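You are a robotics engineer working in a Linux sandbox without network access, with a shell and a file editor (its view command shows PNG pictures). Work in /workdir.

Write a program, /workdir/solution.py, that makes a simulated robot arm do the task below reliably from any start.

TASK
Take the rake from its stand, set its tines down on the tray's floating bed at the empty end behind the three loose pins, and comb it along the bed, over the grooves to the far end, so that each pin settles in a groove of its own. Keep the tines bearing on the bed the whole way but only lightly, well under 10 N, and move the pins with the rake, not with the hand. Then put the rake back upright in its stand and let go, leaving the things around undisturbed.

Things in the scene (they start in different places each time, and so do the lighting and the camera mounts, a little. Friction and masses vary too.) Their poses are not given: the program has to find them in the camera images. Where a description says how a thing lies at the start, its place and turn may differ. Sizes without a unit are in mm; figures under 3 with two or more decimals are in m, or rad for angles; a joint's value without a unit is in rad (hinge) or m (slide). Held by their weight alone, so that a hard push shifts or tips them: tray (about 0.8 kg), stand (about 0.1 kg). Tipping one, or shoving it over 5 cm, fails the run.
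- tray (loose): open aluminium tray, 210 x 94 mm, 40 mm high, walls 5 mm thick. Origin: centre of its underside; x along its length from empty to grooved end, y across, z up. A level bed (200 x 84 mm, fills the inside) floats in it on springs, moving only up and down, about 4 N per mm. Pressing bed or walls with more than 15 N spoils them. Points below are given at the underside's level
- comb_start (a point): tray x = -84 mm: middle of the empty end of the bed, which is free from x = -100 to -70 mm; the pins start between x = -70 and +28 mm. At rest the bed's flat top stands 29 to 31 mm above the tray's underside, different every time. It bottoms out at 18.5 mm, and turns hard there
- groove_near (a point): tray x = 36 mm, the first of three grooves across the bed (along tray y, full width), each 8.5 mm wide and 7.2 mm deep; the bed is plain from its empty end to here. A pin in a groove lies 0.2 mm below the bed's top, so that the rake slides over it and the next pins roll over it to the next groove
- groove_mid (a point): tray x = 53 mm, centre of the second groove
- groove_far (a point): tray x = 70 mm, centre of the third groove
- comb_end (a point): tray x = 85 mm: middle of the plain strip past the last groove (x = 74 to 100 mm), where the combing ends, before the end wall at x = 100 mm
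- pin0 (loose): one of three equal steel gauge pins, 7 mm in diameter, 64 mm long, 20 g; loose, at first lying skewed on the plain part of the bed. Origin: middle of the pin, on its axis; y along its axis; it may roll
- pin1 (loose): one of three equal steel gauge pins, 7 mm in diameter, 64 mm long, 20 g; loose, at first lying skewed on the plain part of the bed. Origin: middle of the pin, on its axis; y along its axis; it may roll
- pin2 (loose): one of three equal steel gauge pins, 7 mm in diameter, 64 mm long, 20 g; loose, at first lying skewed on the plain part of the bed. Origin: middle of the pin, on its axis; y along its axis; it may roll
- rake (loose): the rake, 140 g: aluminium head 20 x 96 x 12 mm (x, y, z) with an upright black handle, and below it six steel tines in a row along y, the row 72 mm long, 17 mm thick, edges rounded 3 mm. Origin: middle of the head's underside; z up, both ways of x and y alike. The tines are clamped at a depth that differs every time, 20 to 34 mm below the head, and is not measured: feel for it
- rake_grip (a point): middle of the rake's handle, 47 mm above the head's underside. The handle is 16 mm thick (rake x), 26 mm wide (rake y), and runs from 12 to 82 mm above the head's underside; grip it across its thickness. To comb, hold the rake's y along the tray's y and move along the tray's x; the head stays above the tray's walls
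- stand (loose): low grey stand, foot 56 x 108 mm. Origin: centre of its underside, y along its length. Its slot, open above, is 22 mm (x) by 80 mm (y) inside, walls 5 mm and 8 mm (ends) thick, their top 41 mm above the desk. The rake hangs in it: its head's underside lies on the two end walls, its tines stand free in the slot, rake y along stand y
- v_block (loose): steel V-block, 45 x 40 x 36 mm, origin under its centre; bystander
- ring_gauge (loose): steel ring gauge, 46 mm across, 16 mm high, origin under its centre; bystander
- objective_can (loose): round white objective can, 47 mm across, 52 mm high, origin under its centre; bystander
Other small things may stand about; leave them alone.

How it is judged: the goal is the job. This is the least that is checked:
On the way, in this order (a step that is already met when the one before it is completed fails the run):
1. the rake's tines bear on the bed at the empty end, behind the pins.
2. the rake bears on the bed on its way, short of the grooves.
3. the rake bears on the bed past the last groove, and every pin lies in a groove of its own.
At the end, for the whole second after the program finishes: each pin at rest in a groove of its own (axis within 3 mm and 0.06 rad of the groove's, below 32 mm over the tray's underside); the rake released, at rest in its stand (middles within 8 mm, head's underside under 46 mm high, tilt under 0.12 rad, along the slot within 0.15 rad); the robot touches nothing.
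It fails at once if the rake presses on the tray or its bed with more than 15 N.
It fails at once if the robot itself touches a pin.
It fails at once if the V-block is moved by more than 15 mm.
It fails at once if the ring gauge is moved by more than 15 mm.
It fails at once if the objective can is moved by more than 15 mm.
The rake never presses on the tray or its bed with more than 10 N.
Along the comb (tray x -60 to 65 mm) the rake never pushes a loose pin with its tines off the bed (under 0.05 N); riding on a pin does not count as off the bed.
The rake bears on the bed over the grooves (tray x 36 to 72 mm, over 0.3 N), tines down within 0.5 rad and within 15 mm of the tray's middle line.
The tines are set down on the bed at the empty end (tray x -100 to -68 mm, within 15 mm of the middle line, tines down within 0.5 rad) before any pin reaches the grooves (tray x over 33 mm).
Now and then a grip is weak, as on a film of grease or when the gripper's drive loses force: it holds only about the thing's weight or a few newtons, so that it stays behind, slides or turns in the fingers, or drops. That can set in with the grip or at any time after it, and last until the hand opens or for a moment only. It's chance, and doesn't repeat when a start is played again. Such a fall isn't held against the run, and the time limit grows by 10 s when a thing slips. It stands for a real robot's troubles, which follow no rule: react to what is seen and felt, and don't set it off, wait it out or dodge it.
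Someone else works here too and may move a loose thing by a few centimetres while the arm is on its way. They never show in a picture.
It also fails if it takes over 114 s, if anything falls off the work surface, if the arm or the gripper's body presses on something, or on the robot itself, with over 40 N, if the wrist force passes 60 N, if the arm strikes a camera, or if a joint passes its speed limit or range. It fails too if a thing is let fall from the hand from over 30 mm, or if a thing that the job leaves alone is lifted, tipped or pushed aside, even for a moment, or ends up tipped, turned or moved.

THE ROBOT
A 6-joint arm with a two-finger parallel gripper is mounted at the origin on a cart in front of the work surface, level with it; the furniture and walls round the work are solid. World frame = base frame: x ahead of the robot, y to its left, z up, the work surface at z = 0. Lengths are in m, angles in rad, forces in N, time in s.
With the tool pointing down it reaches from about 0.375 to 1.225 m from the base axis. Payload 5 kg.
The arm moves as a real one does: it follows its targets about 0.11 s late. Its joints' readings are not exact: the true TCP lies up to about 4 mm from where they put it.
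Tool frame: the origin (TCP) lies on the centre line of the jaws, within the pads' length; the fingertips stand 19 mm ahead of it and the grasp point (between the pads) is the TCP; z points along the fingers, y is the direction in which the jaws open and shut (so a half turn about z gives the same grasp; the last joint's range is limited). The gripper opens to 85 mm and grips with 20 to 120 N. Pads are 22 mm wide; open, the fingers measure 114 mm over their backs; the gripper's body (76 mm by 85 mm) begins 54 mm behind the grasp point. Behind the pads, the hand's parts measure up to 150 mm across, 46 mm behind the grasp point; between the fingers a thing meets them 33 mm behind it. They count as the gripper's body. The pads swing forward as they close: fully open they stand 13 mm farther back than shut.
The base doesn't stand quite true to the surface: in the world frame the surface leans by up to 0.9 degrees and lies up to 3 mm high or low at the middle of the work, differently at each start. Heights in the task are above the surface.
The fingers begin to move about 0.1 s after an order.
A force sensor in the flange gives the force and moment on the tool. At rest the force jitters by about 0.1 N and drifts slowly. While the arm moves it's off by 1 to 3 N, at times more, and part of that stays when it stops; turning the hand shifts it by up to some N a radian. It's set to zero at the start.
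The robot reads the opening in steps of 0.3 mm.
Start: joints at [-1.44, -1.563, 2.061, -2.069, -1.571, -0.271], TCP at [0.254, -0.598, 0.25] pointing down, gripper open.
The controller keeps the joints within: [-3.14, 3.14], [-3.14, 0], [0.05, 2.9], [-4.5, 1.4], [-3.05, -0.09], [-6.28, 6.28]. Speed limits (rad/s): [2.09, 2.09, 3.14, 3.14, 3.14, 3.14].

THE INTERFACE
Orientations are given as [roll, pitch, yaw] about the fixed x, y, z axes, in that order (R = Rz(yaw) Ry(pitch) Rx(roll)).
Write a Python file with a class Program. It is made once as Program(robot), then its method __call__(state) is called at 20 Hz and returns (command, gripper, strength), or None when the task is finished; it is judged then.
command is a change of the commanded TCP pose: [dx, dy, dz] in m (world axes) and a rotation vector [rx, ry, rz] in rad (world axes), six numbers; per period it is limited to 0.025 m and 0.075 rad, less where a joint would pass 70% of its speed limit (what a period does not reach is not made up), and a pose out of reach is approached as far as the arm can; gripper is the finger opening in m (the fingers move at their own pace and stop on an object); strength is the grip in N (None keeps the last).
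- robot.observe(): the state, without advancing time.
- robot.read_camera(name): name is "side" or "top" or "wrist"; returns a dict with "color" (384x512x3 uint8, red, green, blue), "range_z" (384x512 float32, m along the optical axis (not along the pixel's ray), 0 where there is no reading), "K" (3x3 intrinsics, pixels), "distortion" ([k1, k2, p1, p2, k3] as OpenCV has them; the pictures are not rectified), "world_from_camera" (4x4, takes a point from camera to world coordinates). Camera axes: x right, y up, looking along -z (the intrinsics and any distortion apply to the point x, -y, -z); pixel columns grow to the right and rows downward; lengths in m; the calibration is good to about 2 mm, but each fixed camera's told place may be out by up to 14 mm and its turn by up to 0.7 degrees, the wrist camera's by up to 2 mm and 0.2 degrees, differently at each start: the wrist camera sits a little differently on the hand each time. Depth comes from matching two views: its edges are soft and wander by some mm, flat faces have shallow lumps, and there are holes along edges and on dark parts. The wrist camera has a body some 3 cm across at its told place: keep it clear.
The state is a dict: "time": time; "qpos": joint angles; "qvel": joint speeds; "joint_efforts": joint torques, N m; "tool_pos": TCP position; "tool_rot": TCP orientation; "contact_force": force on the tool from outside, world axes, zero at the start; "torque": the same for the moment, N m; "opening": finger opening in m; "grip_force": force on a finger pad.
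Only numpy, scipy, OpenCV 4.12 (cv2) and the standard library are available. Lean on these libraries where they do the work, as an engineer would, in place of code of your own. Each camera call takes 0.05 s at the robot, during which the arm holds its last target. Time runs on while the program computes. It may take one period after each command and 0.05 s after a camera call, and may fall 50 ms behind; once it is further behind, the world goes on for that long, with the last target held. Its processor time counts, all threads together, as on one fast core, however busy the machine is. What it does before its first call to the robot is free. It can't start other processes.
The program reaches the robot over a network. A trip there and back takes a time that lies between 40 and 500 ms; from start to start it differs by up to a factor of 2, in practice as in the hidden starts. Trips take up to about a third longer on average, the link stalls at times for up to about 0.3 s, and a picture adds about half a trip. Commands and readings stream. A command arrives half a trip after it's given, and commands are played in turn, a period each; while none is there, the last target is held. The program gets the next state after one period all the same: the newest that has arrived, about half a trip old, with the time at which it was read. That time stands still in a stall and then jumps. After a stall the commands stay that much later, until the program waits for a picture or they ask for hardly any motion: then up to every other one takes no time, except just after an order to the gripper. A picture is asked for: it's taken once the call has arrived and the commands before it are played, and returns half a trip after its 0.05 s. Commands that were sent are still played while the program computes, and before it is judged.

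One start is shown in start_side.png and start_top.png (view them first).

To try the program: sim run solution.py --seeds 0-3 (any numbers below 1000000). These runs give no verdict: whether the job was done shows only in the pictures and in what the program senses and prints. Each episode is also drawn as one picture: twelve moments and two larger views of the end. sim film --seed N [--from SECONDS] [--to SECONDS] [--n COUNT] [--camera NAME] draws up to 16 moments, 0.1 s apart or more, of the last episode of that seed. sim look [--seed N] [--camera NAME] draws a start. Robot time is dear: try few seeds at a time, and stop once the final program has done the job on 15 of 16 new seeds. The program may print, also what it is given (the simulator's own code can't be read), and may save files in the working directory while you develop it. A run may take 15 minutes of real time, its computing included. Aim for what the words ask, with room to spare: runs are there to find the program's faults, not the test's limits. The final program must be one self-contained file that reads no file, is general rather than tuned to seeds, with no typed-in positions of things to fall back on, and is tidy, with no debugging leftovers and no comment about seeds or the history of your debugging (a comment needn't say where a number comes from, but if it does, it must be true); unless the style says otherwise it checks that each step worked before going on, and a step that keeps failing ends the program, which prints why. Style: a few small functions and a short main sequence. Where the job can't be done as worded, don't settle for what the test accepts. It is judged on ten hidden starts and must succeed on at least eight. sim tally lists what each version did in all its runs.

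View /workdir/start_side.png

View /workdir/start_top.png

```bash
cd /workdir; ls -la; sim --help; sim run --help; sim look --help; sim film --help; nproc; python3 -c "import matplotlib; print(matplotlib.__version__)"; python3 --version
```

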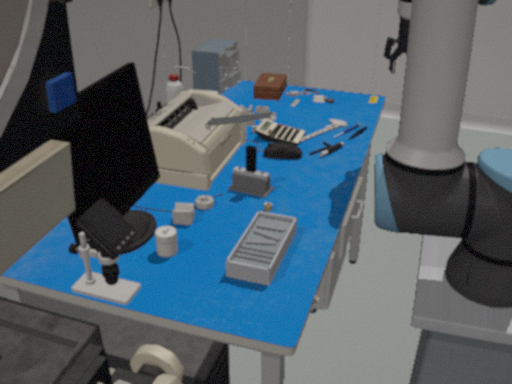

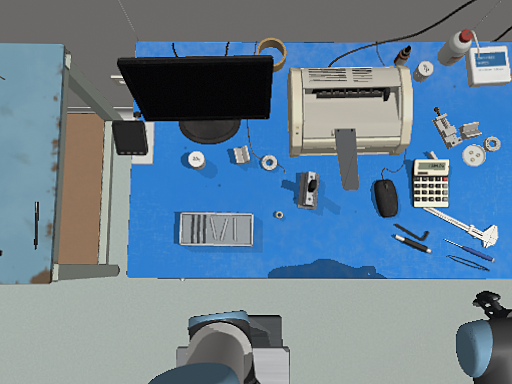

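```text
total 580
drwxr-xr-x  3 agent agent   4096 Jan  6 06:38 .
drwxr-xr-x 23 root  root    4096 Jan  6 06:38 ..
drwxr-xr-x  2 agent agent   4096 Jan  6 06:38 pics
-rw-r--r--  1 agent agent 326578 Jan  1  1970 start_side.png
-rw-r--r--  1 agent agent 253087 Jan  1  1970 start_top.png
usage: sim [-h] {run,look,film,tally} ...

positional arguments:
  {run,look,film,tally}

options:
  -h, --help            show this help message and exit
usage: sim run [-h] [--seeds SEEDS] [--film] program

positional arguments:
  program

options:
  -h, --help     show this help message and exit
  --seeds SEEDS
  --film
usage: sim look [-h] [--seed SEED] [--camera CAMERA]

options:
  -h, --help       show this help message and exit
  --seed SEED
  --camera CAMERA
usage: sim film [-h] [--seed SEED] [--from START] [--to STOP] [--n N]
                [--camera CAMERA]

options:
  -h, --help       show this help message and exit
  --seed SEED
  --from START
  --to STOP
  --n N
  --camera CAMERA
4
Python 3.13.15
Traceback (most recent call last):
  File "<string>", line 1, in <module>
    import matplotlib; print(matplotlib.__version__)
    ^^^^^^^^^^^^^^^^^
ModuleNotFoundError: No module named 'matplotlib'
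```

```bash
cd /workdir; for s in 1 2 3 4 5 6; do sim look --seed $s --camera top; done; sim look --seed 1 --camera wrist; ls pics; sim tally
```

```text
picture: /workdir/pics/look_1.png
picture: /workdir/pics/look_2.png
picture: /workdir/pics/look_3.png
picture: /workdir/pics/look_4.png
picture: /workdir/pics/look_5.png
picture: /workdir/pics/look_6.png
picture: /workdir/pics/look_7.png
look_1.png
look_2.png
look_3.png
look_4.png
look_5.png
look_6.png
look_7.png
no runs yet
```

```bash
cd /workdir; python3 -c "
import cv2,numpy as np
im=[cv2.imread(f'pics/look_{i}.png') for i in range(1,8)]
print([i.shape for i in im])
cv2.imwrite('m.png',np.vstack([np.hstack(im[0:3]),np.hstack(im[3:6])]))"
```

View /workdir/m.png

View /workdir/pics/look_7.png

```text
[(384, 512, 3), (384, 512, 3), (384, 512, 3), (384, 512, 3), (384, 512, 3), (384, 512, 3), (384, 512, 3)]
```

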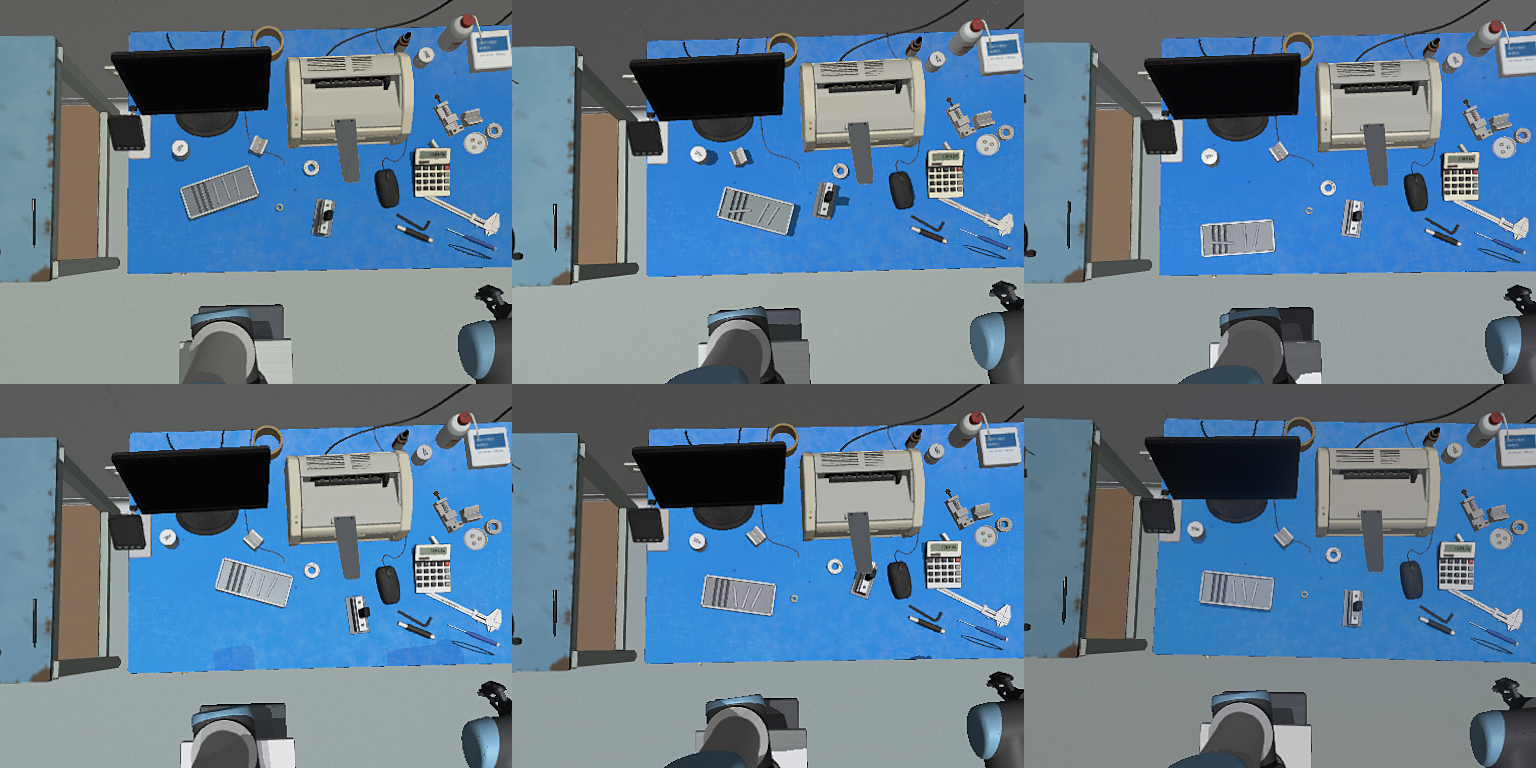

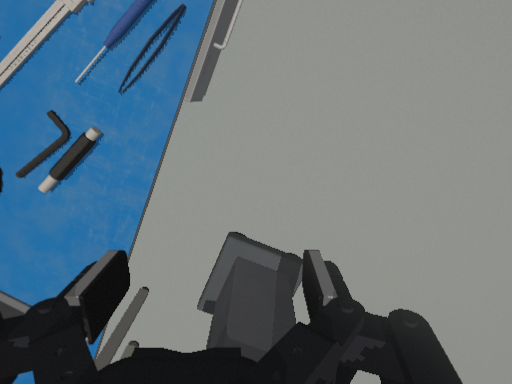

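```bash
cd /workdir; mkdir -p d; cat > grab.py <<'E'
import numpy as np, pickle, time, os
class Program:
    def __init__(s, robot): s.r=robot
    def __call__(s, st):
        d={'st':st}
        for n in ('top','side','wrist'):
            d[n]=s.r.read_camera(n); print(n, s.r.observe()['time'])
        k=len([f for f in os.listdir('d') if f.startswith('g')])
        fn='d/g_%d.pkl'%(int(d['top']['color'].sum())%100000)
        pickle.dump(d,open(fn,'wb')); print(fn, st)
        return None
E
sim run grab.py --seeds 0-5; ls d
```

```text
seed 0: ran (2.04 s)
  peaks (forces smoothed over 0.04 s; joint_speed as a share of its limit): {'wrist_N': 0.03, 'joint_speed': 0.0}
  printed:
    top 0.175
    side 0.4167
    wrist 0.675
    d/g_2228.pkl {'time': 0.0, 'qpos': array([-1.44000548, -1.5633029 ,  2.06121037, -2.06879795, -1.57080076,
           -0.27101447]), 'qvel': array([ 4.30834427e-04, -1.61423948e-04, -1.74626259e-05, -8.92510789e-04,
            8.72925682e-04, -1.10145524e-04]), 'joint_efforts': array([-2.97236465e-01, -4.15474706e+01, -4.16379350e+01, -4.14989580e+00,
           -8.79126460e-03,  2.15411036e-03]), 'tool_pos': array([ 0.25419239, -0.59824859,  0.25034127]), 'tool_rot': array([ 3.14156317e+00, -8.95331262e-05, -1.16899101e+00]), 'contact_force': array([0., 0., 0.]), 'torque': array([-3.11766288e-05, -4.38665128e-04,  2.65353098e-04]), 'grip_force': 0.0, 'opening': 0.085408}
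seed 1: ran (2.08 s)
  peaks (forces smoothed over 0.04 s; joint_speed as a share of its limit): {'wrist_N': 0.03, 'joint_speed': 0.0}
  printed:
    top 0.1917
    side 0.4417
    wrist 0.7083
    d/g_97394.pkl {'time': 0.0, 'qpos': array([-1.43999865, -1.56329678,  2.06120102, -2.06880449, -1.57079881,
           -0.27099647]), 'qvel': array([-5.28657855e-04,  4.82245552e-04, -1.32256118e-05, -8.24626949e-04,
            2.26977778e-03,  1.52692506e-04]), 'joint_efforts': array([ 5.17170641e-01, -4.21146837e+01, -4.14657740e+01, -4.13366505e+00,
            2.41507283e-02,  5.01881977e-03]), 'tool_pos': array([ 0.25419795, -0.598254  ,  0.25034403]), 'tool_rot': array([ 3.14156245e+00, -9.94656975e-05, -1.16900219e+00]), 'contact_force': array([0., 0., 0.]), 'torque': array([0.00508438, 0.00338939, 0.00191585]), 'grip_force': 0.0, 'opening': 0.085408}
seed 2: ran (2.31 s)
  peaks (forces smoothed over 0.04 s; joint_speed as a share of its limit): {'wrist_N': 0.03, 'joint_speed': 0.0}
  printed:
    top 0.2667
    side 0.5833
    wrist 0.9
    d/g_3672.pkl {'time': 0.0, 'qpos': array([-1.43998969, -1.56329648,  2.0612053 , -2.06879835, -1.57080593,
           -0.27099123]), 'qvel': array([-0.00024494, -0.00045724,  0.00127622, -0.00022877,  0.00056182,
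           -0.00038522]), 'joint_efforts': array([-4.84834144e-01, -4.14326129e+01, -4.16757477e+01, -4.15327207e+00,
           -1.50276861e-02, -3.68859468e-03]), 'tool_pos': array([ 0.25420088, -0.59824804,  0.25034044]), 'tool_rot': array([ 3.14155845e+00, -8.72232209e-05, -1.16899846e+00]), 'contact_force': array([0., 0., 0.]), 'torque': array([-7.80509750e-05,  7.38649081e-04,  5.57010436e-04]), 'grip_force': 0.0, 'opening': 0.085408}
seed 3: ran (2.43 s)
  peaks (forces smoothed over 0.04 s; joint_speed as a share of its limit): {'wrist_N': 0.04, 'joint_speed': 0.0}
  printed:
    top 0.2583
    side 0.6167
    wrist 1.025
    d/g_13033.pkl {'time': 0.0, 'qpos': array([-1.43999628, -1.56329775,  2.06119875, -2.06879935, -1.57078959,
           -0.27100022]), 'qvel': array([-0.00046801,  0.00047619, -0.0001588 ,  0.00083501, -0.00057084,
           -0.00031134]), 'joint_efforts': array([-7.10335098e-01, -4.20048507e+01, -4.15035794e+01, -4.13151890e+00,
           -3.54530360e-02, -7.29154193e-04]), 'tool_pos': array([ 0.25420181, -0.59825285,  0.25034544]), 'tool_rot': array([ 3.14157183e+00, -1.00107308e-04, -1.16899606e+00]), 'contact_force': array([0., 0., 0.]), 'torque': array([-0.00400265,  0.00062692,  0.00305132]), 'grip_force': 0.0, 'opening': 0.085408}
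seed 4: ran (2.26 s)
  peaks (forces smoothed over 0.04 s; joint_speed as a share of its limit): {'wrist_N': 0.03, 'joint_speed': 0.0}
  printed:
    top 0.25
    side 0.5333
    wrist 0.875
    d/g_50267.pkl {'time': 0.0, 'qpos': array([-1.43999739, -1.56329643,  2.06120347, -2.06879393, -1.5707973 ,
           -0.27100074]), 'qvel': array([-6.07311793e-05,  2.49377035e-04, -3.29280661e-04, -2.27069966e-04,
           -2.29010266e-04,  1.62130265e-04]), 'joint_efforts': array([ 4.49928218e-01, -4.22942324e+01, -4.14203836e+01, -4.12791559e+00,
            6.98012547e-03, -2.87324915e-03]), 'tool_pos': array([ 0.25419856, -0.5982495 ,  0.25034103]), 'tool_rot': array([ 3.14156747e+00, -8.70010290e-05, -1.16899665e+00]), 'contact_force': array([0., 0., 0.]), 'torque': array([ 0.00071004, -0.00132801,  0.00621443]), 'grip_force': 0.0, 'opening': 0.085408}
seed 5: ran (2.7 s)
  peaks (forces smoothed over 0.04 s; joint_speed as a share of its limit): {'wrist_N': 0.03, 'joint_speed': 0.0}
  printed:
    top 0.4583
    side 0.8583
    wrist 1.275
    d/g_27114.pkl {'time': 0.0, 'qpos': array([-1.43999591, -1.56330359,  2.06120182, -2.06880935, -1.57079591,
           -0.27100898]), 'qvel': array([ 8.68797924e-05,  7.68921761e-04, -6.39246889e-04, -6.90567842e-04,
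           -3.54606397e-04, -8.12932436e-05]), 'joint_efforts': array([-4.66862753e-01, -4.12324753e+01, -4.17461332e+01, -4.15467098e+00,
           -1.57787131e-02,  2.32428117e-03]), 'tool_pos': array([ 0.25420042, -0.59825361,  0.25034839]), 'tool_rot': array([ 3.14156233e+00, -1.10716305e-04, -1.16898693e+00]), 'contact_force': array([0., 0., 0.]), 'torque': array([-0.00598071, -0.00210348, -0.00051024]), 'grip_force': 0.0, 'opening': 0.085408}
6 run
g_13033.pkl
g_2228.pkl
g_27114.pkl
g_3672.pkl
g_50267.pkl
g_97394.pkl
```

```bash
cd /workdir; i=0; for k in 2228 97394 3672 13033 50267 27114; do mv d/g_$k.pkl d/g$i.pkl; i=$((i+1)); done
cat > util.py <<'E'
import numpy as np, cv2, pickle
from scipy.spatial.transform import Rotation as Rot
np.set_printoptions(precision=4,suppress=True,linewidth=150)
def cloud(c):
    h,w=c['range_z'].shape
    uv=np.stack(np.meshgrid(np.arange(w),np.arange(h)),-1).reshape(-1,1,2).astype(np.float32)
    n=cv2.undistortPoints(uv,np.array(c['K']),np.array(c['distortion'])).reshape(h,w,2)
    z=c['range_z']
    p=np.stack([n[...,0]*z,-n[...,1]*z,-z],-1)
    T=np.array(c['world_from_camera'])
    P=p@T[:3,:3].T+T[:3,3]
    P[z==0]=np.nan
    return P
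def cm(z,a,b):
    im=cv2.applyColorMap(np.clip(np.nan_to_num((z-a)/(b-a))*255,0,255).astype(np.uint8),cv2.COLORMAP_TURBO)
    im[np.isnan(z)]=0
    return im
E
python3 -c "
from util import *
ims=[]
for i in range(6):
    d=pickle.load(open(f'd/g{i}.pkl','rb'))
    if i<2:
      for n in ('top','side','wrist'):
        print(n,d[n]['K'],d[n]['distortion'],d[n]['world_from_camera'],d[n].keys(),sep='\n')
      T=np.eye(4);T[:3,:3]=Rot.from_euler('xyz',d['st']['tool_rot']).as_matrix();T[:3,3]=d['st']['tool_pos']
      print(np.linalg.inv(T)@d['wrist']['world_from_camera'])
    if i in (0,5):
      P=cloud(d['top']);Q=cloud(d['side'])
      ims.append(np.hstack([cv2.resize(cm(P[...,2],-.02,.16)[100:290,120:420],None,fx=3,fy=3,interpolation=0),cv2.resize(cm(Q[...,2],-.02,.16)[100:290,130:350],None,fx=3,fy=3,interpolation=0)]))
      for u,v in [(215,228),(310,190),(348,185),(348,135),(200,117),(130,150),(135,275)]: print(u,v,P[v,u])
cv2.imwrite('m.png',np.vstack(ims))
"
```

View /workdir/m.png

```text
top
[[473.0034   0.     255.2147]
 [  0.     473.0034 198.1295]
 [  0.       0.       1.    ]]
[0.0403 0.     0.     0.     0.    ]
[[-0.003   0.9921 -0.1258  0.4146]
 [-1.     -0.0039 -0.0065 -0.0485]
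 [-0.007   0.1258  0.992   1.3902]
 [ 0.      0.      0.      1.    ]]
dict_keys(['color', 'range_z', 'K', 'distortion', 'world_from_camera'])
side
[[570.5169   0.     252.7378]
 [  0.     570.5169 194.2039]
 [  0.       0.       1.    ]]
[-0.179  0.     0.     0.     0.   ]
[[-0.9506  0.139  -0.2777  0.1867]
 [-0.3103 -0.4558  0.8342  1.0449]
 [-0.0106  0.8791  0.4765  0.7069]
 [ 0.      0.      0.      1.    ]]
dict_keys(['color', 'range_z', 'K', 'distortion', 'world_from_camera'])
wrist
[[301.4535   0.     256.602 ]
 [  0.     301.4535 191.1347]
 [  0.       0.       1.    ]]
[-0.002  0.     0.     0.     0.   ]
[[-0.9206  0.3711  0.1215  0.2679]
 [-0.3905 -0.8747 -0.2871 -0.6809]
 [-0.0003 -0.3118  0.9502  0.3745]
 [ 0.      0.      0.      1.    ]]
dict_keys(['color', 'range_z', 'K', 'distortion', 'world_from_camera'])
[[-0.0007  0.9501  0.3119  0.0814]
 [ 1.      0.0005  0.0005  0.0198]
 [ 0.0003  0.3119 -0.9501 -0.1241]
 [ 0.      0.      0.      1.    ]]
215 228 [0.5005 0.0758 0.0367]
310 190 [ 0.6137 -0.2013  0.0053]
348 185 [ 0.6296 -0.3153 -0.004 ]
348 135 [ 0.7425 -0.2903  0.1456]
200 117 [nan nan nan]
130 150 [0.7026 0.2937 0.1513]
135 275 [ 0.3676  0.31   -0.0013]
top
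[[473.0034   0.     255.2147]
 [  0.     473.0034 198.1295]
 [  0.       0.       1.    ]]
[0.0403 0.     0.     0.     0.    ]
[[-0.0189  0.9958 -0.0899  0.4212]
 [-0.9998 -0.0188  0.0022 -0.0435]
 [ 0.0005  0.09    0.9959  1.3783]
 [ 0.      0.      0.      1.    ]]
dict_keys(['color', 'range_z', 'K', 'distortion', 'world_from_camera'])
side
[[570.5169   0.     252.7378]
 [  0.     570.5169 194.2039]
 [  0.       0.       1.    ]]
[-0.179  0.     0.     0.     0.   ]
[[-0.9567  0.1482 -0.2507  0.2133]
 [-0.2911 -0.4613  0.8381  1.0555]
 [ 0.0086  0.8748  0.4844  0.7225]
 [ 0.      0.      0.      1.    ]]
dict_keys(['color', 'range_z', 'K', 'distortion', 'world_from_camera'])
wrist
[[301.4535   0.     256.602 ]
 [  0.     301.4535 191.1347]
 [  0.       0.       1.    ]]
[-0.002  0.     0.     0.     0.   ]
[[-0.9206  0.3711  0.1215  0.2679]
 [-0.3905 -0.8747 -0.2871 -0.6809]
 [-0.0003 -0.3118  0.9502  0.3745]
 [ 0.      0.      0.      1.    ]]
dict_keys(['color', 'range_z', 'K', 'distortion', 'world_from_camera'])
[[-0.0006  0.9501  0.3119  0.0814]
 [ 1.      0.0005  0.0005  0.0198]
 [ 0.0003  0.3119 -0.9501 -0.1241]
 [ 0.      0.      0.      1.    ]]
215 228 [ 0.491   0.0667 -0.0092]
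310 190 [ 0.598  -0.2212 -0.0093]
348 185 [ 0.5827 -0.303   0.1628]
348 135 [ 0.7281 -0.317   0.1261]
200 117 [nan nan nan]
130 150 [0.6997 0.2822 0.137 ]
135 275 [ 0.359   0.3037 -0.0091]
```

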